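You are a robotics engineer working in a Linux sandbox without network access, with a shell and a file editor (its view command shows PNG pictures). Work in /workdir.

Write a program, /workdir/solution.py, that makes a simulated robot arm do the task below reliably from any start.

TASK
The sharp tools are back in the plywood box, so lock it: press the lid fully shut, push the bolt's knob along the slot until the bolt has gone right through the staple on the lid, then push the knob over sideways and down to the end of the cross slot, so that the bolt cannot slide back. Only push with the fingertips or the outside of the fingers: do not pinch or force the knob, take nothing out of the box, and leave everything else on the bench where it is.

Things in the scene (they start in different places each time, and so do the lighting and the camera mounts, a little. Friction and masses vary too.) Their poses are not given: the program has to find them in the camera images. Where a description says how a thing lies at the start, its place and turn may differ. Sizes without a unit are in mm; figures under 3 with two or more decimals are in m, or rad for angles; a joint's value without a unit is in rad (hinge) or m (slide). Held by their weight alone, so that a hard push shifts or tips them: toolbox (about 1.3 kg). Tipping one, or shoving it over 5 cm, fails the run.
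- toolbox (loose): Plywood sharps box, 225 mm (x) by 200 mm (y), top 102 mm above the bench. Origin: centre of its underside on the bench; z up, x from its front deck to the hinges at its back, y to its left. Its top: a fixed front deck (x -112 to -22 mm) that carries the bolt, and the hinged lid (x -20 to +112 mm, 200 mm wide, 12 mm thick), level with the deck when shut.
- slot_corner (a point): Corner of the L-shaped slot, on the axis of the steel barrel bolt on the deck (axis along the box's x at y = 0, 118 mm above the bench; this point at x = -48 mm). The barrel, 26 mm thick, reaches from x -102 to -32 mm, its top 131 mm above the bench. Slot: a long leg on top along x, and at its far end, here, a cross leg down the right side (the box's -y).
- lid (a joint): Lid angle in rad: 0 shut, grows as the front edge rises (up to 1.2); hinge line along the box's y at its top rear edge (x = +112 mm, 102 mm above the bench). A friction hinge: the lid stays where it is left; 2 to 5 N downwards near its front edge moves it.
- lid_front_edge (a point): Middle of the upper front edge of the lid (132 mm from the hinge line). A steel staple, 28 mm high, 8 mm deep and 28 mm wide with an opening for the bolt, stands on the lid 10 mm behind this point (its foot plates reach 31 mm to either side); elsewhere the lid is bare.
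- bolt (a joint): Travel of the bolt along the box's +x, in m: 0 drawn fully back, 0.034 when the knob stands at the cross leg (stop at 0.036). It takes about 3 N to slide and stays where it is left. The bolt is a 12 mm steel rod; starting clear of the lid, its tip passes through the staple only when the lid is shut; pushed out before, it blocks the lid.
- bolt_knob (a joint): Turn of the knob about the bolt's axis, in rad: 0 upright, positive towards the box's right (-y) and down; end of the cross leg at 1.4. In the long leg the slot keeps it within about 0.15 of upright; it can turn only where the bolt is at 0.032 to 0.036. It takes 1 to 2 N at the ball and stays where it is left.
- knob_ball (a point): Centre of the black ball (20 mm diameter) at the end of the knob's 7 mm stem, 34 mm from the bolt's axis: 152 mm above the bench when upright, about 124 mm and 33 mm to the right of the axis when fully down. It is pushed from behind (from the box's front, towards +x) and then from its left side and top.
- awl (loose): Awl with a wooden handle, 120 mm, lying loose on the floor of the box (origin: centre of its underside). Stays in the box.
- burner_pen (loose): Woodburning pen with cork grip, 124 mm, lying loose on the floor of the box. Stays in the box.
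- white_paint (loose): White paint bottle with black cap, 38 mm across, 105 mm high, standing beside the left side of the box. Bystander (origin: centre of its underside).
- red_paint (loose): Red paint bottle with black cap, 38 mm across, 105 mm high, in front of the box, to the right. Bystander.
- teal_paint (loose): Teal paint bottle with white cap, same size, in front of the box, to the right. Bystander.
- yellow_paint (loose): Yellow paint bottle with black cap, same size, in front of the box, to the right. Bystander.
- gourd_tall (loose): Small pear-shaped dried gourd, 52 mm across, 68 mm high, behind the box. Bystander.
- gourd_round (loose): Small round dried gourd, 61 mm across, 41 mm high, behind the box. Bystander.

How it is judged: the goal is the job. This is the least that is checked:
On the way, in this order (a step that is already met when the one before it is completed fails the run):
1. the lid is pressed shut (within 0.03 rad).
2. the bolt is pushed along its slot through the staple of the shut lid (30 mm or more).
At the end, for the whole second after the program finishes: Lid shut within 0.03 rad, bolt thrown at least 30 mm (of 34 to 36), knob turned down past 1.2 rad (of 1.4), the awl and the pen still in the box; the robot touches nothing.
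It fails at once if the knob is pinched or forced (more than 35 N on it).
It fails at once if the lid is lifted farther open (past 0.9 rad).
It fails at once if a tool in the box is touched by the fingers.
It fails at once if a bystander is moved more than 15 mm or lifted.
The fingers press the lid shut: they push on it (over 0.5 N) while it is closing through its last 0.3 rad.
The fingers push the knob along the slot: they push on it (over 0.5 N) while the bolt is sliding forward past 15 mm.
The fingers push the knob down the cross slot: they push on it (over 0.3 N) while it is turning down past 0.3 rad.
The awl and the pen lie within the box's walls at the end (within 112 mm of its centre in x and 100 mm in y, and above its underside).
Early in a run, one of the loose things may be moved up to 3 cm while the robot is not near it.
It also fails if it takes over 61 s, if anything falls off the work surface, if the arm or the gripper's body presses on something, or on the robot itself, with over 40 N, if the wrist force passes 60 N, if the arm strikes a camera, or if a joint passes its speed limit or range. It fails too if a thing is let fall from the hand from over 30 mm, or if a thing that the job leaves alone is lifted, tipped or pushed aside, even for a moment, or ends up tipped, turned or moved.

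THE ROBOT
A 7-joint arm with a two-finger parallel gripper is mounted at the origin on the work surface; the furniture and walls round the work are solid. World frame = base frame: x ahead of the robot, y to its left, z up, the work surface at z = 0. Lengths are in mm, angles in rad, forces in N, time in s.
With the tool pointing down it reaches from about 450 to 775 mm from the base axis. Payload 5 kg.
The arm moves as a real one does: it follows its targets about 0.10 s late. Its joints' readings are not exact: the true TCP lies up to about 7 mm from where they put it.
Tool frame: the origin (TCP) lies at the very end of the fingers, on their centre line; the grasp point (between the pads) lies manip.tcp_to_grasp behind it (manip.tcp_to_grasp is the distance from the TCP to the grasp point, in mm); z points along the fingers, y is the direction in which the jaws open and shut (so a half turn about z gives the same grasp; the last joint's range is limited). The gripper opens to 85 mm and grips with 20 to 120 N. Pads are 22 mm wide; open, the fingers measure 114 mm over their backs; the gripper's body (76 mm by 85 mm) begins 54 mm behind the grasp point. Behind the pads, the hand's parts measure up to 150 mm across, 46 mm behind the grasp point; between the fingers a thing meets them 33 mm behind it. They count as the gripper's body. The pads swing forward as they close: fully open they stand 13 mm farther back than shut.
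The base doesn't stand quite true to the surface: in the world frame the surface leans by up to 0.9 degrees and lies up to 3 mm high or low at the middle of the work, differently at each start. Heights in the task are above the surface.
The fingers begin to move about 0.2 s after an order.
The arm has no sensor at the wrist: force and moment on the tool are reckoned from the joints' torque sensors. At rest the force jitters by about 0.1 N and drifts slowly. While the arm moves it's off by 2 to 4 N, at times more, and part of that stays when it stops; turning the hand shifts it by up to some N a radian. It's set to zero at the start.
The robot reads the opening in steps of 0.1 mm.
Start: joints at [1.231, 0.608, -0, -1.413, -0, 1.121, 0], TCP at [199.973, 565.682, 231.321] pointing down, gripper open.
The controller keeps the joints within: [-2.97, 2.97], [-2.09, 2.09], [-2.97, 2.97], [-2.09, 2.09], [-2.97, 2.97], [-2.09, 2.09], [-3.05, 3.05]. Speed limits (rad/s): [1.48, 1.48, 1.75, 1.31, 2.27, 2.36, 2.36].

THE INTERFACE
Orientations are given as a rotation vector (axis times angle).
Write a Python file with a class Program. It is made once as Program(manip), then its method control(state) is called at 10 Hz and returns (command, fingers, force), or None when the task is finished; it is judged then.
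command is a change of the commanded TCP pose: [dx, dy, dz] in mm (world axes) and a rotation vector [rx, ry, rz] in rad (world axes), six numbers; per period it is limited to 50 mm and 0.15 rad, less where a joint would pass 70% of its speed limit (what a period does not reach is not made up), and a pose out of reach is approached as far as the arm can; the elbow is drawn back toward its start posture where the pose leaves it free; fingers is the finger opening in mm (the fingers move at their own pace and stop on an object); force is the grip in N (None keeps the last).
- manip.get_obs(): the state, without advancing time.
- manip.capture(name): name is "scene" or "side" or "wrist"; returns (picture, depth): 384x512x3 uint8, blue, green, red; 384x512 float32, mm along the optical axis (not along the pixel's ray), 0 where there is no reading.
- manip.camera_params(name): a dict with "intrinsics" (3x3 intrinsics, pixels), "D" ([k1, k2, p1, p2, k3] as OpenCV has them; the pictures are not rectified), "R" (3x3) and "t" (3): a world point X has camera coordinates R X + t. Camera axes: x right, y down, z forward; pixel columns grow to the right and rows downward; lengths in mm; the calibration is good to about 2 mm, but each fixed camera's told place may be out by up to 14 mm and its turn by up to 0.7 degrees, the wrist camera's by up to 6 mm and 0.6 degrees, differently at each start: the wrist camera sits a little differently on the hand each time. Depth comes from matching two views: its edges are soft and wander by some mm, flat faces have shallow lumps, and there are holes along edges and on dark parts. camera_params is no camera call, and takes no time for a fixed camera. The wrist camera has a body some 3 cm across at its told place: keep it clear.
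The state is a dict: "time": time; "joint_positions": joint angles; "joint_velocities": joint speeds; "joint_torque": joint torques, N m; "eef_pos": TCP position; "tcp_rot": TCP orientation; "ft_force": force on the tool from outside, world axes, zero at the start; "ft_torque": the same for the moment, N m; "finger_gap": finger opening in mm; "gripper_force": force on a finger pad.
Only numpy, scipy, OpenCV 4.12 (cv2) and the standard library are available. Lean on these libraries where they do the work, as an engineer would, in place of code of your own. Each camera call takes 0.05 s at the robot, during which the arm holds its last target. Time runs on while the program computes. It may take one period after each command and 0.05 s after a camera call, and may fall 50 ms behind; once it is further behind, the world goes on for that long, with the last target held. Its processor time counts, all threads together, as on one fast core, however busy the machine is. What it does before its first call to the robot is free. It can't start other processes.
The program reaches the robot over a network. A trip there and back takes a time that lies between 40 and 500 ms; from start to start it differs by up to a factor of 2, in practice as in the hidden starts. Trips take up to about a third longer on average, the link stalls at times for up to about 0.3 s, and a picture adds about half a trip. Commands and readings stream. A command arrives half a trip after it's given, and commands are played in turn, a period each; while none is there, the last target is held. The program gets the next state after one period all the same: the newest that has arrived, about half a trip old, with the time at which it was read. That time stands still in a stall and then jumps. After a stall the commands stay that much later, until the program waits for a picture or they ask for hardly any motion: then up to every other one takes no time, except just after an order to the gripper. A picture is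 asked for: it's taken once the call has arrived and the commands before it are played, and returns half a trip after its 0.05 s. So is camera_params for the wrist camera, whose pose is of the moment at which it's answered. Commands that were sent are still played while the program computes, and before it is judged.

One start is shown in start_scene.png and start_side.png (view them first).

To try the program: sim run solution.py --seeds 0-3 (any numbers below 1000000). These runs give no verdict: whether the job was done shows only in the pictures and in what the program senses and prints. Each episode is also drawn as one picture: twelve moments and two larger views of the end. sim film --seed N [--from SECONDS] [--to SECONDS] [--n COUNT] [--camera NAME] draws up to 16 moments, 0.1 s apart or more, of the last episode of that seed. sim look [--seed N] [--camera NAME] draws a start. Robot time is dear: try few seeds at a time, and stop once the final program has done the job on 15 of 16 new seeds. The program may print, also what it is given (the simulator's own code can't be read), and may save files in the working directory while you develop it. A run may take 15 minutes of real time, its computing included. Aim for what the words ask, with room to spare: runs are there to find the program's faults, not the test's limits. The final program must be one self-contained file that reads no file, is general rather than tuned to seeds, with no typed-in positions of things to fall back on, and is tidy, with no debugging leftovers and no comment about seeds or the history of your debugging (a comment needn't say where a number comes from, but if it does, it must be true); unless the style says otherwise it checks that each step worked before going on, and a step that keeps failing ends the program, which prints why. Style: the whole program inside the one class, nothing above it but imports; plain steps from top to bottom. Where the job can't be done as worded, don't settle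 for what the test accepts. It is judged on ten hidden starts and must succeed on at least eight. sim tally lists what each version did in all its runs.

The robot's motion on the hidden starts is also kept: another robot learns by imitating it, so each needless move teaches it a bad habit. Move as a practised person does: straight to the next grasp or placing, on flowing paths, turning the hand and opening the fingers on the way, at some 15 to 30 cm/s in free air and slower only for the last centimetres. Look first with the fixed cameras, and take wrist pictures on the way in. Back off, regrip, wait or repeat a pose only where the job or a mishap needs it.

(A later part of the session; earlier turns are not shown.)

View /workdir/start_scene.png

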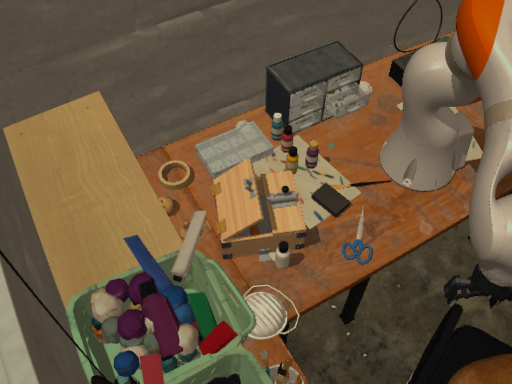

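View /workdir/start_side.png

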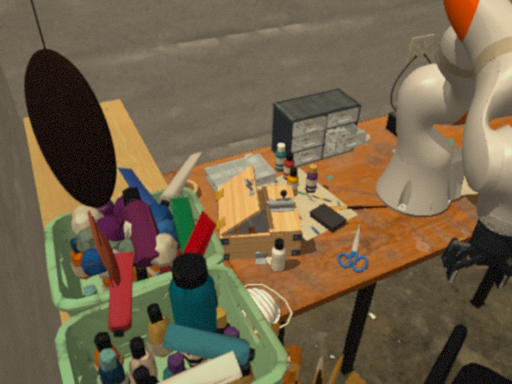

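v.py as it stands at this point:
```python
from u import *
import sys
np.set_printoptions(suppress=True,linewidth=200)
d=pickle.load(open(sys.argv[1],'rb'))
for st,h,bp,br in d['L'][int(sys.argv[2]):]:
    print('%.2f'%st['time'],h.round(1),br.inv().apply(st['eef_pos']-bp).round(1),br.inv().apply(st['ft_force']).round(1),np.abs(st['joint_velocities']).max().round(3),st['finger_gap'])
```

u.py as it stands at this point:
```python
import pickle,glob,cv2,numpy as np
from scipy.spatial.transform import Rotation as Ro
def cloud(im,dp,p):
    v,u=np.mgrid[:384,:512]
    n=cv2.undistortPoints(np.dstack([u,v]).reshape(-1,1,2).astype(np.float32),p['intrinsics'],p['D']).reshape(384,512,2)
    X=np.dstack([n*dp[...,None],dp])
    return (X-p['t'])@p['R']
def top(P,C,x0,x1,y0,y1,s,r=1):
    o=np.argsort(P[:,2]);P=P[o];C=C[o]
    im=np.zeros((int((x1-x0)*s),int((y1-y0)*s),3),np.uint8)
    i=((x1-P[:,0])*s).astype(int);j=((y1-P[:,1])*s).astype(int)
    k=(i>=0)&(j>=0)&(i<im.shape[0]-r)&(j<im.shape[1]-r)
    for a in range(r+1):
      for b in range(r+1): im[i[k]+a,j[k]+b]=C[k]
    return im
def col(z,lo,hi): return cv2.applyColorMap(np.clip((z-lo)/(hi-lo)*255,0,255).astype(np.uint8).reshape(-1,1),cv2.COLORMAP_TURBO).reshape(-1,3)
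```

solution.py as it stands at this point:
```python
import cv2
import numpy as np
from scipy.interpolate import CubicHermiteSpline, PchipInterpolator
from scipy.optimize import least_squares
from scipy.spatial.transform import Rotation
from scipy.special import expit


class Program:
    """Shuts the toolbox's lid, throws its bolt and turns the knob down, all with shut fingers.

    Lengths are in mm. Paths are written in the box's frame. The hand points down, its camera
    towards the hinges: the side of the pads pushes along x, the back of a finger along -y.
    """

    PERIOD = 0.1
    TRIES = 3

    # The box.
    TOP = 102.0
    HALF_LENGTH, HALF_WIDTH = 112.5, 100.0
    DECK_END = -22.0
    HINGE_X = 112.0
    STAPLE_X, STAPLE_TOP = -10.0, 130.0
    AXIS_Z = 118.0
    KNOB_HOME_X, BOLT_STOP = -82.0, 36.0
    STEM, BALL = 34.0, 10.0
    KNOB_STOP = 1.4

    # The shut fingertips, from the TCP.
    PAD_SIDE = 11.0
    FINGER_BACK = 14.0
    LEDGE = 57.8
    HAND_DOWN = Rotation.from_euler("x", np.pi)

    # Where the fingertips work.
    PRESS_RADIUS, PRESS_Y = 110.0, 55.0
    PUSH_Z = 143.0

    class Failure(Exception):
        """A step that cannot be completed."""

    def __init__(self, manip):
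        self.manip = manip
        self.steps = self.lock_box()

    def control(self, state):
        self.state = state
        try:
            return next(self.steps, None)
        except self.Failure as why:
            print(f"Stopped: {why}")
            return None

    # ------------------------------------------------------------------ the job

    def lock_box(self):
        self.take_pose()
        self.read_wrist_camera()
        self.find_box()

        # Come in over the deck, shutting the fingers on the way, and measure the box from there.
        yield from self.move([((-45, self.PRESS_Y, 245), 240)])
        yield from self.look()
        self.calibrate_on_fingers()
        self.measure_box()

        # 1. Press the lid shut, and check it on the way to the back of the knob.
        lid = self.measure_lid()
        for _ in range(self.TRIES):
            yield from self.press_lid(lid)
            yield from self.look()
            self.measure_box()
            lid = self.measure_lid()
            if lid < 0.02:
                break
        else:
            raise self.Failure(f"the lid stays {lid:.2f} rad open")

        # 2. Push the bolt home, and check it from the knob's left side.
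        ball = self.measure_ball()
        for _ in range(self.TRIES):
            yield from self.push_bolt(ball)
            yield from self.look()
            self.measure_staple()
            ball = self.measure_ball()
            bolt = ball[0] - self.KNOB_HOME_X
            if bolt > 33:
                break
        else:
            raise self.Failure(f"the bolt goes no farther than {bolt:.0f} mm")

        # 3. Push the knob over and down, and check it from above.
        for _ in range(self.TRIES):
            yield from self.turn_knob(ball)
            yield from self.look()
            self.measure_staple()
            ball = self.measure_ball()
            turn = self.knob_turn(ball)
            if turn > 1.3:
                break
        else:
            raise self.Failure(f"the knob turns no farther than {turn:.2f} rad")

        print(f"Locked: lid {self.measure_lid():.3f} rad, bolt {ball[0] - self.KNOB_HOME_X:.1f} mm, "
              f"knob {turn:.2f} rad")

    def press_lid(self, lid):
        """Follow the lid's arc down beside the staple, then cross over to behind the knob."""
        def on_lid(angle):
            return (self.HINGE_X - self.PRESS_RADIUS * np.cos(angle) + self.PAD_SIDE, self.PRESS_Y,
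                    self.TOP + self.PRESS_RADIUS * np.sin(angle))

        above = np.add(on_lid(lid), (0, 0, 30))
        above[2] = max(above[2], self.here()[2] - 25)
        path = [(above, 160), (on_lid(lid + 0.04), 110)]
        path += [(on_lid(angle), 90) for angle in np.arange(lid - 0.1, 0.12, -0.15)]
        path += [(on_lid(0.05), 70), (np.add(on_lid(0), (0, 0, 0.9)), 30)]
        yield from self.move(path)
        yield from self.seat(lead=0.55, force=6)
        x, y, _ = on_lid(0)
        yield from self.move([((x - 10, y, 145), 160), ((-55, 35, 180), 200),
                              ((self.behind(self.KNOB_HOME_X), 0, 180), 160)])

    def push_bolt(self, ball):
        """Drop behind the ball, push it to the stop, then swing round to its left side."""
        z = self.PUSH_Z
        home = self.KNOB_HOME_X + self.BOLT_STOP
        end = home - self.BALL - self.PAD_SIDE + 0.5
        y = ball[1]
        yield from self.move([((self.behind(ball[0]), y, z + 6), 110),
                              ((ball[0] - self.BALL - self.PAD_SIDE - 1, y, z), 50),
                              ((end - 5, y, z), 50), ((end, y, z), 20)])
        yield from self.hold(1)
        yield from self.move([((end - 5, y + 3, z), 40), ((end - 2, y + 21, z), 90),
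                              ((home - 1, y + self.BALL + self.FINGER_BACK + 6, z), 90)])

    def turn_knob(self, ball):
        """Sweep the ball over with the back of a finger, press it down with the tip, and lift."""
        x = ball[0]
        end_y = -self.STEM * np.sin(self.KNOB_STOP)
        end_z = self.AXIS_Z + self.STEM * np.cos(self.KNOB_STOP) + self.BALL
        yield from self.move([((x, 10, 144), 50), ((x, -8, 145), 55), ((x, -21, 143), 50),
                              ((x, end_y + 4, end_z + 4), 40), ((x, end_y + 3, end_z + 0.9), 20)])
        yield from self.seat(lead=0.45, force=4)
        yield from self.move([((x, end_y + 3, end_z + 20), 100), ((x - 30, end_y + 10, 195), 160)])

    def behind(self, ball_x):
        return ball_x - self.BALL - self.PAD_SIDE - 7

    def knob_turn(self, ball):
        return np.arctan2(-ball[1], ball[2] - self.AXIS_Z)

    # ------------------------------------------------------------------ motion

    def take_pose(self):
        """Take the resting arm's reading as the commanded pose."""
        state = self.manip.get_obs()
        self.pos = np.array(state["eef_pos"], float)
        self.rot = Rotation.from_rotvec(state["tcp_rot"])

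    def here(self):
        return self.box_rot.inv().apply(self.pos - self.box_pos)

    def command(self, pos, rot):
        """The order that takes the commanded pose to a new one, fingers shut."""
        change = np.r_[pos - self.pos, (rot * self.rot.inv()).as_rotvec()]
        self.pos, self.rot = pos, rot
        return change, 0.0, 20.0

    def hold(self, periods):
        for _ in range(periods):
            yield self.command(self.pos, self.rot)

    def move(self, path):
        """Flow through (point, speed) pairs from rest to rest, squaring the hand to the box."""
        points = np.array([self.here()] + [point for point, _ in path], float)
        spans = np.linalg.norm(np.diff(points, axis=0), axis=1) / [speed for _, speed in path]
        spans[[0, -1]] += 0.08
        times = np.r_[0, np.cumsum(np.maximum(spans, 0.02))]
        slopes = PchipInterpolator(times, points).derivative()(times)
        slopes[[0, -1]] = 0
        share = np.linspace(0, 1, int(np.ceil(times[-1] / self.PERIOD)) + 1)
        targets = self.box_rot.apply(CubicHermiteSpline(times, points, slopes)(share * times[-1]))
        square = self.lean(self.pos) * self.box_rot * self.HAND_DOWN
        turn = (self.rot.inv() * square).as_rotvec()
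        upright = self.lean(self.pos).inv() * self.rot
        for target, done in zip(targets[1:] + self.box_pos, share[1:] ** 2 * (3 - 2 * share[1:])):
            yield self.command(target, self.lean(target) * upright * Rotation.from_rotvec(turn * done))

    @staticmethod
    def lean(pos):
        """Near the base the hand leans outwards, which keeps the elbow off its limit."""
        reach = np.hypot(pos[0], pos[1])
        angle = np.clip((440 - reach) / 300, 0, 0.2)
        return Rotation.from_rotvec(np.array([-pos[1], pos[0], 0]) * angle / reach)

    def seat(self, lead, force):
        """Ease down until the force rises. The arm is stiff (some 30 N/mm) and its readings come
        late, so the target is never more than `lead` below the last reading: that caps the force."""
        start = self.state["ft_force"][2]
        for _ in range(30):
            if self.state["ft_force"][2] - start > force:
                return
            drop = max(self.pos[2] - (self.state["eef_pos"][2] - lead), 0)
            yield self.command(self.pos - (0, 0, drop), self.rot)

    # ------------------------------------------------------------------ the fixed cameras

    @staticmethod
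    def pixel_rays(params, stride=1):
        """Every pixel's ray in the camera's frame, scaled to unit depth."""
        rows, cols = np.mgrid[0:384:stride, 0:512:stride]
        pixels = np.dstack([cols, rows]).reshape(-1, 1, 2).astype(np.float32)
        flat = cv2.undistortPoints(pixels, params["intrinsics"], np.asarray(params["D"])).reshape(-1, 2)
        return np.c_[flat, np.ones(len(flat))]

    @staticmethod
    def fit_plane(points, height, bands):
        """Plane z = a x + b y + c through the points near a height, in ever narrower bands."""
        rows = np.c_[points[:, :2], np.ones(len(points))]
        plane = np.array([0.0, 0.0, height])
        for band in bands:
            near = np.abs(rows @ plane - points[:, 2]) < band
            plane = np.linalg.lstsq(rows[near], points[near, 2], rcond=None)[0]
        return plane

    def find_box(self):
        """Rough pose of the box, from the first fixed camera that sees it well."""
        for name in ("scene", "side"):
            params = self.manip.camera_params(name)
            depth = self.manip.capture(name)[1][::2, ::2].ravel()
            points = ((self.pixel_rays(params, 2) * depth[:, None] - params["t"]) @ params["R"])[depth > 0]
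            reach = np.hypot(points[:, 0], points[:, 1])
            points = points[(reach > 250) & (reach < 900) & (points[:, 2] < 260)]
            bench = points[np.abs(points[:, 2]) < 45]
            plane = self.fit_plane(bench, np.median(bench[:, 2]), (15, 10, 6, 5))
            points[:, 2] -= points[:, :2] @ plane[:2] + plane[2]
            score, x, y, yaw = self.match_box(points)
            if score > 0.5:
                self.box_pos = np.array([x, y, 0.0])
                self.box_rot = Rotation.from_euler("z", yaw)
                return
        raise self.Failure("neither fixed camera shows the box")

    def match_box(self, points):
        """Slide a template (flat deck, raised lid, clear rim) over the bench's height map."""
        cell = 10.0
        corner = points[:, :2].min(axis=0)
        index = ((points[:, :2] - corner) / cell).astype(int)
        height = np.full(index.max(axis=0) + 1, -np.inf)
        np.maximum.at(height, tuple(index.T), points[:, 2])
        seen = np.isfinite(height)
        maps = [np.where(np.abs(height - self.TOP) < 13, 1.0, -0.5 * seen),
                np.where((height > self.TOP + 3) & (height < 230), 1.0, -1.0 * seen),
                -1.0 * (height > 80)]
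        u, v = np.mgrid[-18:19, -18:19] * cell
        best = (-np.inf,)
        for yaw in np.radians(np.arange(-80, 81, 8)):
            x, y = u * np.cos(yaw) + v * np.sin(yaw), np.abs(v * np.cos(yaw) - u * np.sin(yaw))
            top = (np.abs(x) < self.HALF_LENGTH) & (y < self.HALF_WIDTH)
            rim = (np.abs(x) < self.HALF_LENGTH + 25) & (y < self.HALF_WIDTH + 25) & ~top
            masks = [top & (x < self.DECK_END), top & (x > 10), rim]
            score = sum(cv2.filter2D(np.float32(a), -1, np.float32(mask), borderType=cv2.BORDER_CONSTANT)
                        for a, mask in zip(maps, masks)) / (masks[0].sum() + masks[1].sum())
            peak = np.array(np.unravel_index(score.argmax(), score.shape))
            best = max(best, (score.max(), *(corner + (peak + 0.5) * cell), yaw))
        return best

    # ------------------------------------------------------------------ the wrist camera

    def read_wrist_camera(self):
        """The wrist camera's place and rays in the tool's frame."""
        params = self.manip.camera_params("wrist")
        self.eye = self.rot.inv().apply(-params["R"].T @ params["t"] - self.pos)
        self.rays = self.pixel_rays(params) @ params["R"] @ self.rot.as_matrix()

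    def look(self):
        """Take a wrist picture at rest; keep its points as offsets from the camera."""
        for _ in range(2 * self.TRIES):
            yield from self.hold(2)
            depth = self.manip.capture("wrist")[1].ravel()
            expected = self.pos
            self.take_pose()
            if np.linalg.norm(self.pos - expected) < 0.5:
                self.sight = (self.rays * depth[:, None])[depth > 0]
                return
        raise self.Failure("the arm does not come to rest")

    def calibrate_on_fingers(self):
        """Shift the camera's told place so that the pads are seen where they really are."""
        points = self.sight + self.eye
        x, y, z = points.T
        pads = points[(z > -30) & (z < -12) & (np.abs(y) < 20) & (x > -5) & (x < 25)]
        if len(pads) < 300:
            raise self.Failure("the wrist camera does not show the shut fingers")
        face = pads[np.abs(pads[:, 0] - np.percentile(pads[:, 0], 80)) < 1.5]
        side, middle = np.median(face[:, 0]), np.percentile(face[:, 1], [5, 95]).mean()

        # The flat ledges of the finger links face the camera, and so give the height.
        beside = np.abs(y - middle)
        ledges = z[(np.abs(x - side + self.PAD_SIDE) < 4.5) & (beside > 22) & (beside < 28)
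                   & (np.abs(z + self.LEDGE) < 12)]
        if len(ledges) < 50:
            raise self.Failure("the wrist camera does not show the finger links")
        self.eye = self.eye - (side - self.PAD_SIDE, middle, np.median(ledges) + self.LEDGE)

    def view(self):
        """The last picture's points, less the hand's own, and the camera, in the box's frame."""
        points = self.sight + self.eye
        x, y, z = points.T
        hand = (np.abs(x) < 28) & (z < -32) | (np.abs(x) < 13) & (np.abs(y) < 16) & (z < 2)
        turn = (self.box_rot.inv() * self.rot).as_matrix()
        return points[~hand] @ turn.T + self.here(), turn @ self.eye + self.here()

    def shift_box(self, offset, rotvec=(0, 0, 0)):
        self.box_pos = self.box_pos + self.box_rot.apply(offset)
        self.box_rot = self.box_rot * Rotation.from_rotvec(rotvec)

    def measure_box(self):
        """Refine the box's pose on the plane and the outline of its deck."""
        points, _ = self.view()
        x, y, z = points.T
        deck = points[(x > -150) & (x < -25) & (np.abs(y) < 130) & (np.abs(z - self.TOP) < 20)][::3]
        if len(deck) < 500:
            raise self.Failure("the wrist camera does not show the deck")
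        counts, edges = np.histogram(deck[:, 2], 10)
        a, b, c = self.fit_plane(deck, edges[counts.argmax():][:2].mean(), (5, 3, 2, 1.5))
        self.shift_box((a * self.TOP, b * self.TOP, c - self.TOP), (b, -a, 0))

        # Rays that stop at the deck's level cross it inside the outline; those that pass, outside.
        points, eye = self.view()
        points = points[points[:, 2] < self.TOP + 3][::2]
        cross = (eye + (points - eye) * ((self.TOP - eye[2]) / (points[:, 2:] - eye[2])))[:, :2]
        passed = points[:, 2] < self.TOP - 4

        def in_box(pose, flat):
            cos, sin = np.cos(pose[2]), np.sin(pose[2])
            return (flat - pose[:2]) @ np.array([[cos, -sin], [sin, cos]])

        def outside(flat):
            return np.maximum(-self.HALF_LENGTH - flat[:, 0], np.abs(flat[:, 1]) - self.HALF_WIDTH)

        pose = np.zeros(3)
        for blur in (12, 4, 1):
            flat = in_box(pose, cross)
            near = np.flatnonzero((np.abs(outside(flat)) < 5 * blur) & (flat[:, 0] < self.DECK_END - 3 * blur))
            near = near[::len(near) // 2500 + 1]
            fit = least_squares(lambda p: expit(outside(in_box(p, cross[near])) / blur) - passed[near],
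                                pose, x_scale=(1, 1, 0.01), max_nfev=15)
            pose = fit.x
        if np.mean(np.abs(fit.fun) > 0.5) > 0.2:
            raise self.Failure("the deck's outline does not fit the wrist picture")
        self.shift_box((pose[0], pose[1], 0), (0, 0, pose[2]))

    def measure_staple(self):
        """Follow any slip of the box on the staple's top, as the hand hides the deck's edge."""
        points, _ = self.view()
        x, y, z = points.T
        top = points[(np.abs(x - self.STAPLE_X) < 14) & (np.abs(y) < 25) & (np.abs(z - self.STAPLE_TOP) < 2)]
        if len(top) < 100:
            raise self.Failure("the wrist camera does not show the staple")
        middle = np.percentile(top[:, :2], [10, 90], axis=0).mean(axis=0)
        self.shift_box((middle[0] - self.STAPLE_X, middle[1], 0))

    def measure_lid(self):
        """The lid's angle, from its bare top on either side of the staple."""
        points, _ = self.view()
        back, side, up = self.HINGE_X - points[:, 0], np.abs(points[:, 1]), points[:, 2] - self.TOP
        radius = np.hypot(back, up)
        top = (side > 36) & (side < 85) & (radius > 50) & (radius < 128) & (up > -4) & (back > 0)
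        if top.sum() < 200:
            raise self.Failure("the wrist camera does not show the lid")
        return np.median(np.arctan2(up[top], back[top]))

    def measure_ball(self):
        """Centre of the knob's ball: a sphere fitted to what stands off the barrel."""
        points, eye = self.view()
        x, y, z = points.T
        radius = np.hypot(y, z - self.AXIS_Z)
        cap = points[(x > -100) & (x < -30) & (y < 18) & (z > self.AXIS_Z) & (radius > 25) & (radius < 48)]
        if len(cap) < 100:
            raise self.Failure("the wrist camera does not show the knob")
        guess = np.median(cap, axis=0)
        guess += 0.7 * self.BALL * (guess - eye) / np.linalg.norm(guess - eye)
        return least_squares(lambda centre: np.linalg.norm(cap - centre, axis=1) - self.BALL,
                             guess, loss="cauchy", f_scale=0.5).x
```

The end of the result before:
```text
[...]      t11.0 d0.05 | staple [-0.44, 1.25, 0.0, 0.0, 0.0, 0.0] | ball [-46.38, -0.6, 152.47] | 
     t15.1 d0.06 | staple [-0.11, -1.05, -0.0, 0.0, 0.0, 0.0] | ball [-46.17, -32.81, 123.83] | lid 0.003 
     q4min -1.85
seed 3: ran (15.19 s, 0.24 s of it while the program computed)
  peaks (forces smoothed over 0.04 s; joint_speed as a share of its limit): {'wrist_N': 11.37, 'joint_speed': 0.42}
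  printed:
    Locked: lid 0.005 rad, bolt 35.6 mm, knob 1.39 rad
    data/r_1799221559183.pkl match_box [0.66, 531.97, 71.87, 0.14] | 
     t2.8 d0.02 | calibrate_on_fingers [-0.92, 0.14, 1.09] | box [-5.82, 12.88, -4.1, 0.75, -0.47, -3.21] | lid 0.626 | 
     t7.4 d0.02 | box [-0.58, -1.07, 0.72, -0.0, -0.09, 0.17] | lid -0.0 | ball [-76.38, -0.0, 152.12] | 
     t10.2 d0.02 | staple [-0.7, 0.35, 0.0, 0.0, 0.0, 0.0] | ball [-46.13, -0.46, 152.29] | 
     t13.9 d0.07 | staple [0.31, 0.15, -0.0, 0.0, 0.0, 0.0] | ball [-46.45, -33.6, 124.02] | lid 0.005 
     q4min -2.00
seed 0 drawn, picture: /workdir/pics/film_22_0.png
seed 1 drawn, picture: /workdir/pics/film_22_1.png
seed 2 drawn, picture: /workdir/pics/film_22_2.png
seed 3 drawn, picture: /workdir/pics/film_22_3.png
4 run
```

```bash
cd /workdir; python3 v.py data/r_1799221560798.pkl 24; sim film --seed 1 --from 7.5 --to 14.5 --n 16 --camera wrist
```

View /workdir/pics/film_22_1.png

```text
2.55 [-45.  55. 245.] [-45.5  58.5 244.9] [-2.1  2.  -0.7] 0.147 0.0
2.65 [-38.9  53.9 243.3] [-44.9  54.3 244.4] [-1.9  2.6 -0.9] 0.09 0.0
3.01 [-24.3  54.2 240.2] [-44.7  53.8 244.4] [-3.3  3.5 -0.9] 0.025 0.0
3.10 [ -5.8  54.5 235.5] [-41.6  53.9 243.9] [-3.   3.5 -0.9] 0.131 0.0
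3.21 [ 12.2  54.8 229.8] [-31.4  54.  241.8] [-1.1  1.4 -0.3] 0.336 0.0
3.31 [ 24.7  55.  223.6] [-16.4  54.2 238.4] [-3.4  2.   0.1] 0.478 0.0
3.40 [ 28.1  55.  217. ] [ -0.1  54.5 233.9] [-3.2  1.8  1.2] 0.502 0.0
3.51 [ 28.8  55.  207.7] [ 16.8  54.8 227.4] [ 0.3  2.4 -0.6] 0.367 0.0
3.61 [ 29.4  55.  196.1] [ 25.4  55.  220.9] [ 1.2  2.1 -0.9] 0.18 0.0
3.70 [ 29.8  55.  183.6] [ 28.1  55.  213.9] [-0.4  1.7 -1.7] 0.155 0.0
3.80 [ 30.   55.  171.5] [ 29.1  55.  203.9] [-0.4  3.4 -1.9] 0.213 0.0
3.91 [ 30.1  55.  161.2] [ 29.6  55.  191.1] [-1.6  2.4  0.7] 0.238 0.0
4.01 [ 26.6  55.  153.2] [ 29.9  55.  178.8] [-2.1  2.4 -0.1] 0.233 0.0
4.11 [ 21.9  55.  145.4] [ 30.1  55.  167.6] [ 0.   2.5 -1.9] 0.203 0.0
4.21 [ 18.7  55.  137. ] [ 28.5  55.  158.1] [-1.1  1.2 -1.6] 0.199 0.0
4.31 [ 16.3  55.  128.4] [ 24.7  55.  150.1] [-1.9  1.9  1.6] 0.208 0.0
4.40 [ 14.4  55.  119.4] [ 21.1  54.9 142.8] [-2.8  1.9  1. ] 0.203 0.0
4.51 [ 13.4  55.  111.3] [ 17.8  54.9 133.7] [-3.7 -0.6  0.9] 0.197 0.0
4.61 [ 13.1  55.  106.4] [ 15.6  54.9 124.9] [-4.   0.5  2.3] 0.199 0.0
4.71 [ 13.   55.  103.9] [ 14.   54.9 116.3] [-3.2  0.5  1. ] 0.169 0.0
4.81 [ 13.   55.  102.9] [ 13.3  54.9 109.6] [-1.6  0.4  2.1] 0.109 0.0
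4.91 [ 13.   55.  102.9] [ 13.1  54.9 105.6] [-2.  -0.3  2.5] 0.057 0.0
5.01 [ 13.   55.  102.9] [ 13.   54.9 103.6] [-2.1 -0.7  2.3] 0.037 0.0
5.10 [ 13.   55.  102.5] [ 13.   54.9 103. ] [-1.8 -0.4  2.5] 0.033 0.0
5.21 [ 13.   55.  102.4] [ 13.   54.9 102.9] [-2.  -0.5  3. ] 0.031 0.0
5.31 [ 13.   55.  102.2] [ 13.   54.9 102.7] [-2.1 -0.2  3.1] 0.031 0.0
5.41 [ 13.   55.  101.9] [ 13.   54.9 102.5] [-2.2 -0.4  3.2] 0.029 0.0
5.51 [ 13.   55.  101.8] [ 13.   54.9 102.3] [-2.2 -0.3  3.2] 0.029 0.0
5.61 [ 13.   55.  101.6] [ 13.   54.9 102.1] [-2.4 -0.1  3.3] 0.027 0.0
5.71 [ 13.   55.  101.4] [ 13.   54.9 101.9] [-2.6 -0.1  3.3] 0.027 0.0
5.81 [ 13.   55.  101.2] [ 13.   54.9 101.7] [-2.8 -0.1  3.5] 0.025 0.0
5.91 [ 13.  55. 101.] [ 13.   54.9 101.5] [-2.9  0.1  4.5] 0.024 0.0
6.00 [ 12.2  55.  106.2] [ 13.   54.9 101.5] [-5.   0.5 10.5] 0.024 0.0
6.11 [ 10.   55.  118.7] [ 13.   54.9 101.4] [-6.3  0.9 16.4] 0.022 0.0
6.20 [  6.7  55.  133.5] [ 12.6  55.  103.1] [-2.8  2.   0.7] 0.076 0.0
6.31 [  2.6  55.  145.9] [ 11.1  55.  111.6] [-2.8  2.3 -1. ] 0.219 0.0
6.41 [ -8.1  52.4 157.5] [  8.6  55.  124.7] [-2.7  2.2  0.1] 0.285 0.0
6.51 [-25.4  46.6 169.3] [  5.1  55.  138.2] [-0.   0.1 -0.2] 0.275 0.0
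6.61 [-43.9  39.7 177.8] [ -2.   53.8 150.5] [ 1.   1.2 -0.7] 0.349 0.0
6.71 [-58.4  33.3 180. ] [-15.3  49.8 162.2] [-1.   2.7  0.6] 0.456 0.0
6.81 [-72.2  25.6 180. ] [-32.7  43.7 172.5] [0.6 1.6 1. ] 0.446 0.0
6.91 [-86.   16.8 180. ] [-49.2  37.  178.3] [-0.9  1.5 -0.3] 0.377 0.0
7.01 [-98.1   8.6 180. ] [-63.6  30.1 179.9] [0.4 0.7 1. ] 0.343 0.0
7.11 [-106.7    2.4  180. ] [-77.5  22.  180. ] [-1.7  1.2 -0.1] 0.32 0.0
7.21 [-110.    0.  180.] [-90.6  13.5 180. ] [-3.   0.8  0.2] 0.27 0.0
7.31 [-110.    0.  180.] [-101.3    6.2  180. ] [-3.1  1.5  0.6] 0.204 0.0
7.41 [-110.    0.  180.] [-107.6    1.6  180.1] [-3.   0.6  1.1] 0.093 0.0
7.51 [-109.     0.9  174.9] [-108.9    1.2  179.5] [-3.2  1.6  0.5] 0.015 0.0
7.76 [-108.6    0.6  164.6] [-109.1    1.1  179.4] [-2.8  1.8  1.1] 0.008 0.0
7.86 [-107.9    0.2  153.9] [-109.    1.  177.] [-3.   1.5  1.7] 0.113 0.0
7.96 [-106.8    0.2  147.5] [-108.7    0.7  169.6] [-2.2 -0.3  1.6] 0.244 0.0
8.06 [-103.1    0.2  143.6] [-108.2    0.4  159.5] [-1.8  1.1  1. ] 0.27 0.0
8.16 [-98.9   0.2 143. ] [-107.4    0.2  151.1] [-0.7  1.3  0.9] 0.197 0.0
8.26 [-93.8   0.2 143. ] [-105.     0.2  145.8] [-2.2  1.7  0.3] 0.127 0.0
8.36 [-88.1   0.2 143. ] [-101.2    0.2  143.5] [-2.9  0.5  0.8] 0.1 0.0
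8.46 [-82.3   0.2 143. ] [-96.6   0.2 143. ] [-5.8  1.7  3.4] 0.136 0.0
8.56 [-77.2   0.2 143. ] [-91.2   0.1 143. ] [-5.7  1.7  3.8] 0.154 0.0
8.66 [-73.1   0.2 143. ] [-85.5   0.2 143. ] [-5.5  2.1  3.5] 0.157 0.0
8.76 [-70.6   0.2 143. ] [-80.1   0.2 143. ] [-5.   2.3  3.3] 0.144 0.0
8.86 [-68.6   0.2 143. ] [-75.5   0.2 143. ] [-5.2  2.4  4.2] 0.114 0.0
8.96 [-67.1   0.2 143. ] [-72.2   0.2 143. ] [-5.6  2.8  3.2] 0.075 0.0
9.06 [-66.5   0.2 143. ] [-69.9   0.2 143. ] [-4.9  2.3  3.1] 0.059 0.0
9.16 [-66.5   0.2 143. ] [-68.1   0.2 143. ] [-5.1  1.1  3.6] 0.044 0.0
9.26 [-68.4   0.8 143. ] [-67.2   0.1 143. ] [-7.8  1.3  5.5] 0.019 0.0
9.36 [-71.2   2.4 143. ] [-66.9   0.2 143. ] [-7.4  1.3  5.1] 0.009 0.0
9.46 [-71.1   7.3 143. ] [-67.6   0.4 143. ] [-1.7  1.   0.4] 0.053 0.0
9.56 [-69.5  17.9 143. ] [-69.8   1.6 143. ] [-1.8  0.8  1. ] 0.083 0.0
9.66 [-66.3  23.3 143. ] [-71.    4.9 143. ] [-1.6 -0.   1.6] 0.105 0.0
9.76 [-58.8  26.8 143. ] [-70.2  12.6 143. ] [-2.3  1.8  1.5] 0.206 0.0
9.86 [-50.7  29.2 143. ] [-67.9  20.2 143. ] [-4.1  1.7  0.1] 0.15 0.0
9.96 [-47.   30.2 143. ] [-62.5  24.8 143. ] [-4.1  0.9 -1. ] 0.171 0.0
10.06 [-47.   30.2 143. ] [-54.9  27.8 143. ] [-1.3  1.3 -0.2] 0.195 0.0
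10.16 [-47.   30.2 143. ] [-49.4  29.5 143. ] [-1.7 -0.1  0.6] 0.113 0.0
10.26 [-46.5  28.6 143.1] [-46.8  30.  143. ] [-1.1  0.  -0.1] 0.019 0.0
10.50 [-46.4  25.  143.2] [-46.5  30.  143. ] [-1.5  0.1  0.2] 0.006 0.0
10.60 [-46.3  20.1 143.5] [-46.5  29.2 143. ] [-1.1  0.2 -0.4] 0.029 0.0
10.70 [-46.2  14.7 143.8] [-46.4  26.8 143.2] [-1.3  0.6 -0.6] 0.066 0.0
10.80 [-46.2   9.6 144. ] [-46.3  22.6 143.4] [-0.9 -0.1  0.2] 0.093 0.0
10.90 [-46.2   4.5 144.4] [-46.2  17.6 143.7] [-0.2  2.   4.8] 0.102 -0.0
11.00 [-46.2  -1.1 144.8] [-46.1  12.3 144. ] [-0.2  1.7  1.9] 0.098 -0.0
11.10 [-46.2  -6.6 145. ] [-46.1   7.2 144.2] [ 0.   2.7 -1.7] 0.099 -0.0
11.20 [-46.2 -11.7 144.8] [-46.2   1.9 144.5] [-0.9  1.7 -0.6] 0.106 -0.0
11.30 [-46.2 -16.8 144. ] [-46.2  -3.6 144.9] [-1.5  0.6 -1.1] 0.104 -0.0
11.40 [-46.2 -21.1 143. ] [-46.2  -8.9 144.9] [-0.8  1.7 -0.5] 0.099 -0.0
11.50 [-46.2 -25.3 141.1] [-46.1 -14.  144.4] [-0.7  0.6  0.2] 0.095 -0.0
11.60 [-46.2 -28.7 138.7] [-46.1 -18.8 143.5] [-0.6  1.2 -0.2] 0.085 -0.0
11.70 [-46.2 -29.8 137. ] [-46.1 -23.1 142. ] [-1.6  0.5 -0.5] 0.08 -0.0
11.80 [-46.2 -30.3 135.4] [-46.1 -26.9 140. ] [-1.9  0.5 -1.1] 0.066 -0.0
11.90 [-46.2 -30.5 134.7] [-46.2 -29.1 137.9] [-1.9 -0.1 -0.7] 0.039 -0.0
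12.00 [-46.2 -30.5 134.7] [-46.2 -30.  136.3] [-1.8 -1.  -0.4] 0.031 0.0
12.10 [-46.2 -30.5 134.7] [-46.1 -30.5 135.2] [-1.9 -1.8  0.4] 0.017 0.0
12.20 [-46.2 -30.5 134.3] [-46.1 -30.6 134.8] [-1.7 -1.6  0.1] 0.009 0.0
12.30 [-46.2 -30.5 134.3] [-46.1 -30.6 134.7] [-1.8 -1.4  0.6] 0.008 0.0
12.40 [-46.2 -30.5 134.1] [-46.1 -30.6 134.5] [-2.  -1.8  0.5] 0.008 0.0
12.50 [-46.2 -30.5 133.9] [-46.1 -30.6 134.3] [-1.9 -1.3  0.7] 0.008 0.0
12.60 [-46.2 -30.5 133.8] [-46.1 -30.6 134.2] [-2.1 -1.3  1.1] 0.008 0.0
12.70 [-46.2 -30.5 133.6] [-46.1 -30.6 134. ] [-2.  -1.   1.1] 0.008 0.0
12.80 [-46.2 -30.5 133.4] [-46.1 -30.6 133.9] [-2.1 -0.9  1.1] 0.007 0.0
12.90 [-46.2 -30.5 133.2] [-46.1 -30.6 133.7] [-1.9 -1.   1.1] 0.007 0.0
12.99 [-46.2 -30.5 133.1] [-46.1 -30.6 133.5] [-1.9 -1.1  1.1] 0.007 0.0
13.10 [-46.1 -30.5 132.9] [-46.1 -30.6 133.4] [-2.1 -1.2  1.1] 0.006 0.0
13.20 [-46.1 -30.5 132.8] [-46.1 -30.6 133.2] [-2.4 -1.1  1.2] 0.007 0.0
13.30 [-46.1 -30.5 132.6] [-46.1 -30.6 133.1] [-2.2 -1.1  2.4] 0.006 0.0
13.39 [-46.1 -30.5 136.4] [-46.1 -30.6 132.9] [-2.3 -1.5  3.6] 0.006 0.0
13.50 [-46.2 -30.5 145. ] [-46.1 -30.7 132.8] [-2.4 -1.5  4.7] 0.006 0.0
13.60 [-46.2 -30.5 154.3] [-46.2 -30.5 134.7] [-1.7 -0.5 -0.8] 0.08 0.0
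13.70 [-51.2 -29.3 165.5] [-46.2 -30.5 140.8] [-1.5  0.5 -1.5] 0.173 0.0
13.79 [-61.5 -26.9 179. ] [-46.2 -30.5 148.7] [ 0.1  0.9 -2.6] 0.196 0.0
13.89 [-71.6 -24.6 190.3] [-48.5 -30.  158.8] [-0.9  1.7 -2.5] 0.253 0.0
14.00 [-76.2 -23.5 195. ] [-56.4 -28.1 172.1] [-0.4  1.1 -0.8] 0.383 0.0
14.09 [-76.2 -23.5 195. ] [-65.4 -26.  183.4] [-1.   2.3  0.2] 0.371 0.0
14.20 [-76.2 -23.5 195. ] [-73.3 -24.2 192.2] [-1.1  1.8  1. ] 0.181 0.0
14.30 [-75.9 -23.4 195. ] [-75.5 -23.5 194.8] [-1.1  1.7 -0. ] 0.025 0.0
picture: /workdir/pics/part_0_1.png
```

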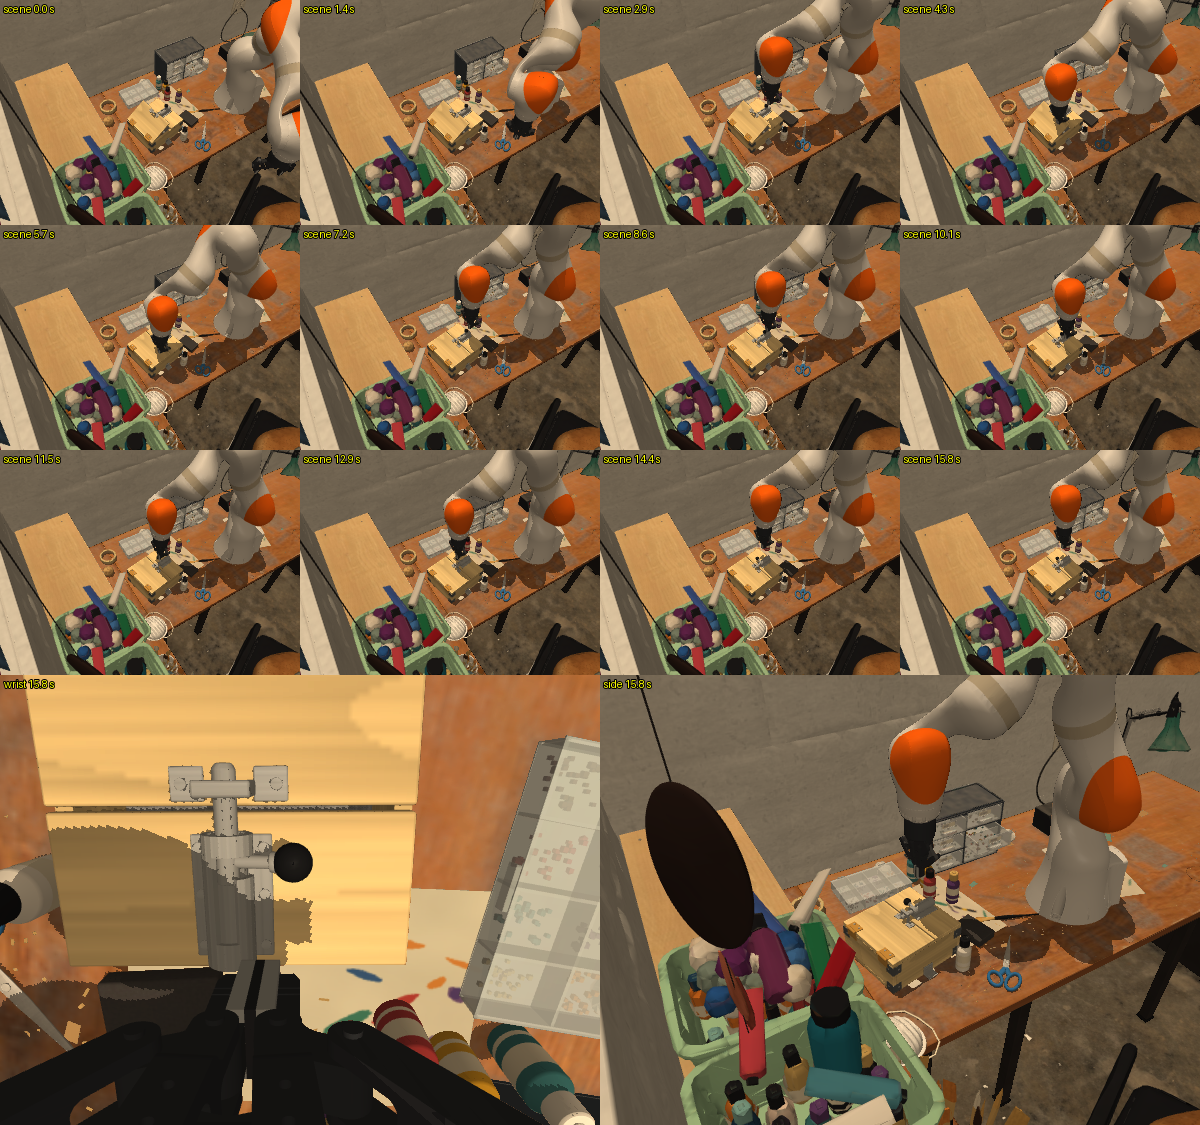

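```bash
cd /workdir; python3 - <<'E'
s=open('solution.py').read()
def rep(a,b,c=None):
    global s
    i=s.index(a); j=s.index(c,i) if c else i+len(a)
    s=s[:i]+b+s[j:]
rep('        print(f"Locked','''        lid, bolt = self.measure_lid(), ball[0] - self.KNOB_HOME_X
        result = f"lid {lid:.3f} rad, bolt {bolt:.1f} mm, knob {turn:.2f} rad"
        if lid > 0.025 or bolt < 31:
            raise self.Failure(f"the box has come unlocked: {result}")
        print(f"Locked: {result}")

''',"    def press_lid")
rep("        above = np.add(",'''        x, y, z = on_lid(lid)
        path = [((x, y, max(z + 30, 175)), 180), (on_lid(lid + 0.04), 120)]
''',"        path += [(on_lid(angle)")
rep("    def push_bolt",'''    def push_bolt(self, ball):
        """Drop behind the ball, push it to the stop, then swing round to its left side."""
        x, y, z = ball[0], ball[1], self.PUSH_Z
        stop = self.KNOB_HOME_X + self.BOLT_STOP
        end = stop - self.BALL - self.PAD_SIDE
        path = []
        if self.here()[0] > self.behind(x) + 10:  # another try: go back round the ball first
            path.append(((self.behind(x), self.BESIDE_Y, z + 6), 100))
        path += [((self.behind(x), y, z + 6), 110), ((x - self.BALL - self.PAD_SIDE - 1, y, z), 50),
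                 ((end - 3, y, z), 50), ((end + 0.3, y, z), 18)]
        yield from self.move(path)
        yield from self.hold(1)
        yield from self.move([((end - 5, y + 3, z + 1), 40), ((end - 2, y + 21, z + 5), 90),
                              ((stop, self.BESIDE_Y, self.AXIS_Z + self.STEM - 2), 90)])

    def turn_knob(self, ball):
        """Roll the ball over with the fingertip's edge, seat it from on top, and lift away."""
        def on_ball(turn):
            cos, sin = np.cos(turn), np.sin(turn)
            return (ball[0], self.BALL * cos - self.STEM * sin + self.PAD_BACK,
                    self.AXIS_Z + self.STEM * cos + self.BALL * sin)

        path = []
        if self.here()[1] < self.BESIDE_Y - 10:  # another try: come down on the left side first
            path += [((ball[0], self.BESIDE_Y, 180), 150), ((ball[0], self.BESIDE_Y, 155), 100)]
        path += [(np.subtract(on_ball(turn), (0, 0, 1.5)), 50) for turn in (0.0, 0.4, 0.8)]
        x, y, z = np.subtract(on_ball(self.KNOB_STOP), (0, 5, 0))
        path += [(np.subtract(on_ball(1.1), (0, 3, 0)), 50), ((x, y + 1, z + 3), 40), ((x, y, z), 20)]
        yield from self.move(path)
        yield from self.seat(lead=0.55, force=3.5)
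        yield from self.move([((x, y, z + 20), 100), ((x - 25, y + 5, 190), 160)])

''',"    def behind")
rep("    FINGER_BACK = 14.0\n    LEDGE = 57.8\n","    PAD_BACK = 7.5\n    LEDGE = 57.8\n")
rep("    PUSH_Z = 143.0\n","    PUSH_Z = 143.0\n    BESIDE_Y = 29.0\n")
rep("the back of a finger along -y","a fingertip's outer edge along -y")
rep("self.STAPLE_TOP) < 2)","self.STAPLE_TOP) < 3)")
rep("score > 0.5","score > 0.45")
open('solution.py','w').write(s)
w=open('wrap.txt').read()
w=w.replace("    def control(","""    def seat(s,**k):
        t=s.state['time'];z=s.here()[2];f=s.state['ft_force'][2]
        yield from super().seat(**k)
        s.ev.append('SEAT %.1fs z%.1f f%.1f'%(s.state['time']-t,s.box_rot.inv().apply(s.state['eef_pos']-s.box_pos)[2],s.state['ft_force'][2]-f))
    def control(""")
open('wrap.txt','w').write(w)
E
cat solution.py wrap.txt > dev.py; sim run dev.py --seeds 4-11
cat > o3.py <<'E'
from u import *
from solution import Program
for f in sorted(glob.glob('data/c_*')):
    d=pickle.load(open(f,'rb'))
    for c in ('scene','side'):
        class M:
            def camera_params(s,n): return d[c][2]
            def capture(s,n): return d[c][:2]
        P=Program(M());m=P.match_box
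        def g(p):
            r=m(p);print(np.round(m(p[np.hypot(p[:,0]-r[1],p[:,1]-r[2])>160])[0],2),end=' ');return r
        P.match_box=g;P.find_box()
E
python3 o3.py
```

```text
seed 4: ran (15.44 s, 0.16 s of it while the program computed)
  peaks (forces smoothed over 0.04 s; joint_speed as a share of its limit): {'wrist_N': 12.87, 'joint_speed': 0.46}
  printed:
    Locked: lid 0.006 rad, bolt 35.7 mm, knob 1.39 rad
    data/r_1799221655129.pkl match_box [0.65, 572.92, 71.94, -0.42] | 
     t3.0 d0.02 | calibrate_on_fingers [-1.58, 0.27, -5.84] | box [0.05, 5.79, 2.05, 0.1, 1.02, 0.3] | lid 0.591 | SEAT 1.4s z102.2 f7.4 | 
     t8.1 d0.03 | box [-1.2, -0.78, 0.41, -0.07, -0.1, -0.08] | lid 0.0 | ball [-78.76, 0.17, 151.93] | 
     t10.9 d0.03 | staple [-0.12, 0.3, -0.0, 0.0, 0.0, 0.0] | ball [-46.84, -0.65, 152.4] | SEAT 0.5s z133.3 f4.5 | 
     t14.1 d0.03 | staple [-0.74, 0.04, 0.0, 0.0, 0.0, 0.0] | ball [-46.29, -33.46, 124.27] | lid 0.006 
     q4min -1.82
seed 5: ran (15.26 s, 0.35 s of it while the program computed)
  peaks (forces smoothed over 0.04 s; joint_speed as a share of its limit): {'wrist_N': 10.33, 'joint_speed': 0.46}
  printed:
    Locked: lid 0.004 rad, bolt 36.0 mm, knob 1.40 rad
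    data/r_1799221655946.pkl match_box [0.69, 588.07, 67.54, -0.28] | 
     t3.2 d0.03 | calibrate_on_fingers [-4.84, -1.12, -3.52] | box [-6.97, 1.91, -0.51, 1.06, 0.54, 3.18] | lid 0.427 | SEAT 1.1s z101.4 f7.0 | 
     t7.6 d0.06 | box [-1.36, -1.54, 0.43, -0.08, -0.11, 0.42] | lid 0.0 | ball [-81.92, 0.29, 151.65] | 
     t10.4 d0.04 | staple [-0.46, 0.8, 0.0, 0.0, 0.0, 0.0] | ball [-46.37, -0.52, 151.8] | SEAT 0.8s z132.6 f4.3 | 
     t13.9 d0.04 | staple [-0.0, -0.7, -0.0, 0.0, 0.0, 0.0] | ball [-46.02, -33.07, 123.85] | lid 0.004 
     q4min -1.85
seed 6: ran (15.21 s, 0.16 s of it while the program computed)
  peaks (forces smoothed over 0.04 s; joint_speed as a share of its limit): {'wrist_N': 11.27, 'joint_speed': 0.48}
  printed:
    Locked: lid 0.007 rad, bolt 35.9 mm, knob 1.39 rad
    data/r_1799221659311.pkl match_box [0.68, 609.9, 111.05, -0.14] | 
     t3.1 d0.02 | calibrate_on_fingers [-0.64, -1.38, 3.21] | box [-8.92, -4.93, 1.93, 0.67, 1.15, 0.84] | lid 0.413 | SEAT 1.1s z101.6 f7.7 | 
     t7.5 d0.03 | box [-0.77, -0.94, 0.54, -0.07, -0.09, 0.29] | lid 0.0 | ball [-74.92, 0.38, 151.67] | 
     t10.3 d0.03 | staple [-0.5, 0.37, -0.0, 0.0, 0.0, 0.0] | ball [-46.29, -0.36, 152.04] | SEAT 0.9s z132.9 f4.9 | 
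     t13.9 d0.05 | staple [-0.44, -0.1, 0.0, 0.0, 0.0, 0.0] | ball [-46.1, -33.18, 124.14] | lid 0.007 
     q4min -1.75
seed 7: ran (13.75 s, 0.27 s of it while the program computed)
  peaks (forces smoothed over 0.04 s; joint_speed as a share of its limit): {'wrist_N': 10.92, 'joint_speed': 0.43}
  printed:
    Locked: lid 0.012 rad, bolt 35.8 mm, knob 1.37 rad
    data/r_1799221654937.pkl match_box [0.66, 509.94, 148.71, -0.28] | 
     t2.7 d0.01 | calibrate_on_fingers [-0.42, 2.14, 0.13] | box [18.59, -1.25, 1.62, 0.96, 0.43, 1.41] | lid 0.298 | SEAT 0.6s z102.5 f7.6 | 
     t6.6 d0.02 | box [0.46, -0.56, 0.18, -0.05, 0.0, -0.78] | lid 0.0 | ball [-75.19, 0.11, 151.91] | 
     t9.3 d0.04 | staple [-0.35, 0.62, -0.0, 0.0, 0.0, 0.0] | ball [-46.42, -0.83, 152.71] | SEAT 0.4s z133.4 f4.5 | 
     t12.4 d0.15 | staple [-1.46, -0.6, 0.0, 0.0, 0.0, 0.0] | ball [-46.18, -32.92, 124.86] | lid 0.012 
     q4min -1.93
seed 8: ran (15.3 s, 0.18 s of it while the program computed)
  peaks (forces smoothed over 0.04 s; joint_speed as a share of its limit): {'wrist_N': 13.51, 'joint_speed': 0.38}
  printed:
    Locked: lid 0.002 rad, bolt 35.8 mm, knob 1.40 rad
    data/r_1799221687533.pkl match_box [0.65, 554.8, 90.26, 0.28] | 
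     t3.0 d0.02 | calibrate_on_fingers [0.84, 2.46, -0.02] | box [-9.91, 9.71, -0.76, 0.1, 0.38, 0.95] | lid 0.316 | SEAT 1.0s z101.8 f9.3 | 
     t7.4 d0.04 | box [0.28, -0.58, 0.32, -0.07, 0.08, -0.57] | lid -0.0 | ball [-73.88, 0.36, 151.96] | 
     t10.1 d0.03 | staple [-0.93, 0.95, 0.0, 0.0, 0.0, 0.0] | ball [-46.44, -0.31, 152.26] | SEAT 1.2s z133.1 f3.9 | 
     t14.0 d0.05 | staple [0.42, -0.57, -0.0, 0.0, 0.0, 0.0] | ball [-46.18, -33.07, 123.79] | lid 0.002 
     q4min -1.95
seed 9: ran (16.53 s, 0.3 s of it while the program computed)
  peaks (forces smoothed over 0.04 s; joint_speed as a share of its limit): {'wrist_N': 15.92, 'joint_speed': 0.43}
  printed:
    Locked: lid -0.000 rad, bolt 36.0 mm, knob 1.41 rad
    data/r_1799221690777.pkl match_box [0.74, 538.62, 77.1, 0.28] | 
     t2.9 d0.03 | calibrate_on_fingers [-0.8, -2.05, 0.6] | box [2.3, -10.69, -0.41, 0.15, 0.38, -0.38] | lid 0.714 | SEAT 1.5s z100.6 f9.5 | 
     t8.1 d0.02 | box [-1.13, -0.62, 0.82, -0.07, -0.06, 0.51] | lid -0.0 | ball [-82.5, 0.08, 151.78] | 
     t11.0 d0.03 | staple [-0.41, 0.76, 0.0, 0.0, 0.0, 0.0] | ball [-46.37, -0.5, 151.24] | SEAT 1.5s z131.8 f4.9 | 
     t15.2 d0.06 | staple [0.24, -0.64, -0.0, 0.0, 0.0, 0.0] | ball [-46.01, -33.09, 123.47] | lid -0.0 
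     q4min -1.98
seed 10: ran (15.82 s, 0.28 s of it while the program computed)
  peaks (forces smoothed over 0.04 s; joint_speed as a share of its limit): {'wrist_N': 13.17, 'joint_speed': 0.44}
  printed:
    Locked: lid 0.006 rad, bolt 35.4 mm, knob 1.39 rad
    data/r_1799221687142.pkl match_box [0.64, 565.49, 69.85, -0.42] | 
     t3.0 d0.02 | calibrate_on_fingers [2.52, 3.9, -3.97] | box [6.56, -7.81, 1.12, 0.71, 0.99, 4.06] | lid 0.401 | SEAT 1.6s z101.6 f7.9 | 
     t8.2 d0.02 | box [-0.58, -1.7, 0.86, -0.06, 0.01, 0.13] | lid 0.0 | ball [-80.21, 0.46, 151.79] | 
     t10.9 d0.04 | staple [-1.0, 0.6, 0.0, 0.0, 0.0, 0.0] | ball [-46.02, -0.3, 151.84] | SEAT 0.9s z132.9 f4.5 | 
     t14.5 d0.05 | staple [0.08, -0.28, 0.0, 0.0, 0.0, 0.0] | ball [-46.61, -33.0, 124.02] | lid 0.006 
     q4min -1.86
seed 11: ran (15.55 s, 0.17 s of it while the program computed)
  peaks (forces smoothed over 0.04 s; joint_speed as a share of its limit): {'wrist_N': 13.62, 'joint_speed': 0.43}
  printed:
    Locked: lid 0.004 rad, bolt 35.8 mm, knob 1.39 rad
    data/r_1799221688422.pkl match_box [0.69, 554.72, 71.59, -0.42] | 
     t2.9 d0.01 | calibrate_on_fingers [3.81, -1.32, -2.96] | box [6.02, 14.4, -2.99, -0.27, 0.01, -2.84] | lid 0.381 | SEAT 1.6s z101.7 f7.6 | 
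     t8.0 d0.05 | box [-0.47, 0.05, -0.23, -0.08, 0.04, 0.07] | lid 0.0 | ball [-74.79, 0.04, 151.77] | 
     t10.8 d0.04 | staple [-0.58, 0.67, -0.0, 0.0, 0.0, 0.0] | ball [-46.22, -0.37, 152.45] | SEAT 0.8s z132.7 f4.2 | 
     t14.2 d0.04 | staple [-0.28, -0.91, 0.0, 0.0, 0.0, 0.0] | ball [-46.17, -32.98, 123.86] | lid 0.004 
     q4min -1.84
seed 4 drawn, picture: /workdir/pics/film_30_4.png
seed 5 drawn, picture: /workdir/pics/film_30_5.png
seed 6 drawn, picture: /workdir/pics/film_30_6.png
seed 7 drawn, picture: /workdir/pics/film_30_7.png
seed 8 drawn, picture: /workdir/pics/film_30_8.png
seed 9 drawn, picture: /workdir/pics/film_30_9.png
seed 10 drawn, picture: /workdir/pics/film_30_10.png
seed 11 drawn, picture: /workdir/pics/film_30_11.png
8 run
0.26 0.18 0.28 0.21 0.27 0.2 0.28 0.16 0.26 0.19 0.26 0.18
```

```bash
cd /workdir; python3 - <<'E'
s=open('solution.py').read()
def rep(a,b,c=None):
    global s
    i=s.index(a); j=s.index(c,i) if c else i+len(a)
    s=s[:i]+b+s[j:]
rep('''    def measure_box(self):
        """Refine the box's pose on the plane and the outline of its deck."""''','''    def level_box(self):
        """Refine the box's height and tilt on the plane of its deck."""''')
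rep('''        # Rays that stop at the deck's level''','''    def measure_box(self):
        """Refine the box's whole pose on the plane and the outline of its deck."""
        self.level_box()

        # Rays that stop at the deck's level''')
rep('''edge."""
        points, _ = self.view()''','''edge."""
        self.level_box()
        points, _ = self.view()''')
rep("(0, 0, 0.9)), 30)","(0, 0, 1.0)), 30)")
rep("(0, 5, 0))","(0, 5, -0.2))")
open('solution.py','w').write(s)
E
cat > sab.txt <<'E'

_Q=Program
class Program(_Q):
    n=0
    def press_lid(s,lid):
        s.n+=1
        if s.n==1: s.TOP+=10; s.seat=lambda **k:iter(())
        yield from super().press_lid(lid)
        if s.n==1: s.TOP-=10; del s.seat
    m=0
    def push_bolt(s,b):
        s.m+=1
        if s.m==1: s.BOLT_STOP=28
        yield from super().push_bolt(b); s.BOLT_STOP=36
    k=0
    def turn_knob(s,b):
        s.k+=1
        if s.k==1: s.AXIS_Z+=9; s.seat=lambda **k:iter(())
        yield from super().turn_knob(b)
        if s.k==1: s.AXIS_Z-=9; del s.seat
E
cat solution.py wrap.txt sab.txt > ex.py; sim run ex.py --seeds 12-13
```

```text
seed 12: ran (25.29 s, 0.27 s of it while the program computed)
  peaks (forces smoothed over 0.04 s; joint_speed as a share of its limit): {'wrist_N': 17.97, 'joint_speed': 0.56}
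  printed:
    Locked: lid -0.001 rad, bolt 35.7 mm, knob 1.40 rad
    data/r_1799221783392.pkl match_box [0.69, 571.54, 112.29, -0.28] | 
     t3.0 d0.02 | calibrate_on_fingers [-2.47, 0.59, 2.55] | box [-6.48, 14.28, 0.11, 0.39, -0.26, -2.61] | lid 0.709 | 
     t6.5 d0.03 | box [-0.85, -1.13, 0.34, -0.06, 0.04, 0.07] | lid 0.114 | SEAT 1.5s z101.4 f6.6 | 
     t11.5 d0.01 | box [-0.07, 0.09, 0.12, 0.02, -0.03, 0.03] | lid -0.0 | ball [-82.29, 0.3, 151.9] | 
     t14.3 d0.04 | staple [-1.02, 0.61, 0.13, 0.03, -0.04, -0.0] | ball [-53.18, -0.53, 151.93] | 
     t16.8 d0.02 | staple [-0.2, -0.24, 0.05, 0.02, 0.06, 0.0] | ball [-46.24, -0.16, 152.02] | 
     t19.4 d0.03 | staple [-0.14, 1.04, 0.38, -0.04, -0.05, 0.0] | ball [-46.35, -29.59, 133.89] | SEAT 1.1s z132.3 f4.9 | 
     t23.9 d0.01 | staple [0.06, 0.01, 0.01, -0.0, -0.03, -0.0] | ball [-46.32, -33.32, 123.64] | lid -0.001 
     q4min -1.84
seed 13: ran (26.41 s, 0.19 s of it while the program computed)
  peaks (forces smoothed over 0.04 s; joint_speed as a share of its limit): {'wrist_N': 24.17, 'joint_speed': 0.54}
  printed:
    Locked: lid 0.000 rad, bolt 35.3 mm, knob 1.40 rad
    data/r_1799221789958.pkl match_box [0.67, 535.54, 117.27, -0.28] | 
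     t2.8 d0.04 | calibrate_on_fingers [-0.68, -2.69, 1.59] | box [8.7, -4.82, 0.64, 0.15, 0.56, 2.71] | lid 0.719 | 
     t6.4 d0.04 | box [-0.33, -0.46, 0.44, -0.07, -0.06, -0.34] | lid 0.114 | SEAT 2.0s z101.0 f7.6 | 
     t11.8 d0.11 | box [-0.68, -0.15, 0.04, -0.02, 0.02, 0.05] | lid 0.0 | ball [-77.01, -0.19, 151.84] | 
     t14.5 d0.21 | staple [-0.3, 1.26, -0.01, 0.08, -0.02, 0.0] | ball [-53.87, -0.5, 151.87] | 
     t16.9 d0.09 | staple [-0.54, -0.16, 0.02, 0.01, -0.05, -0.0] | ball [-46.36, -0.23, 151.84] | 
     t19.6 d0.23 | staple [-0.75, 1.0, 0.63, -0.07, 0.01, 0.0] | ball [-46.43, -29.01, 134.48] | SEAT 2.0s z131.7 f4.4 | 
     t25.0 d0.20 | staple [0.84, -0.26, -0.59, 0.01, 0.02, 0.0] | ball [-46.74, -32.62, 123.71] | lid 0.0 
     q4min -1.92
seed 12 drawn, picture: /workdir/pics/film_32_12.png
seed 13 drawn, picture: /workdir/pics/film_32_13.png
2 run
```

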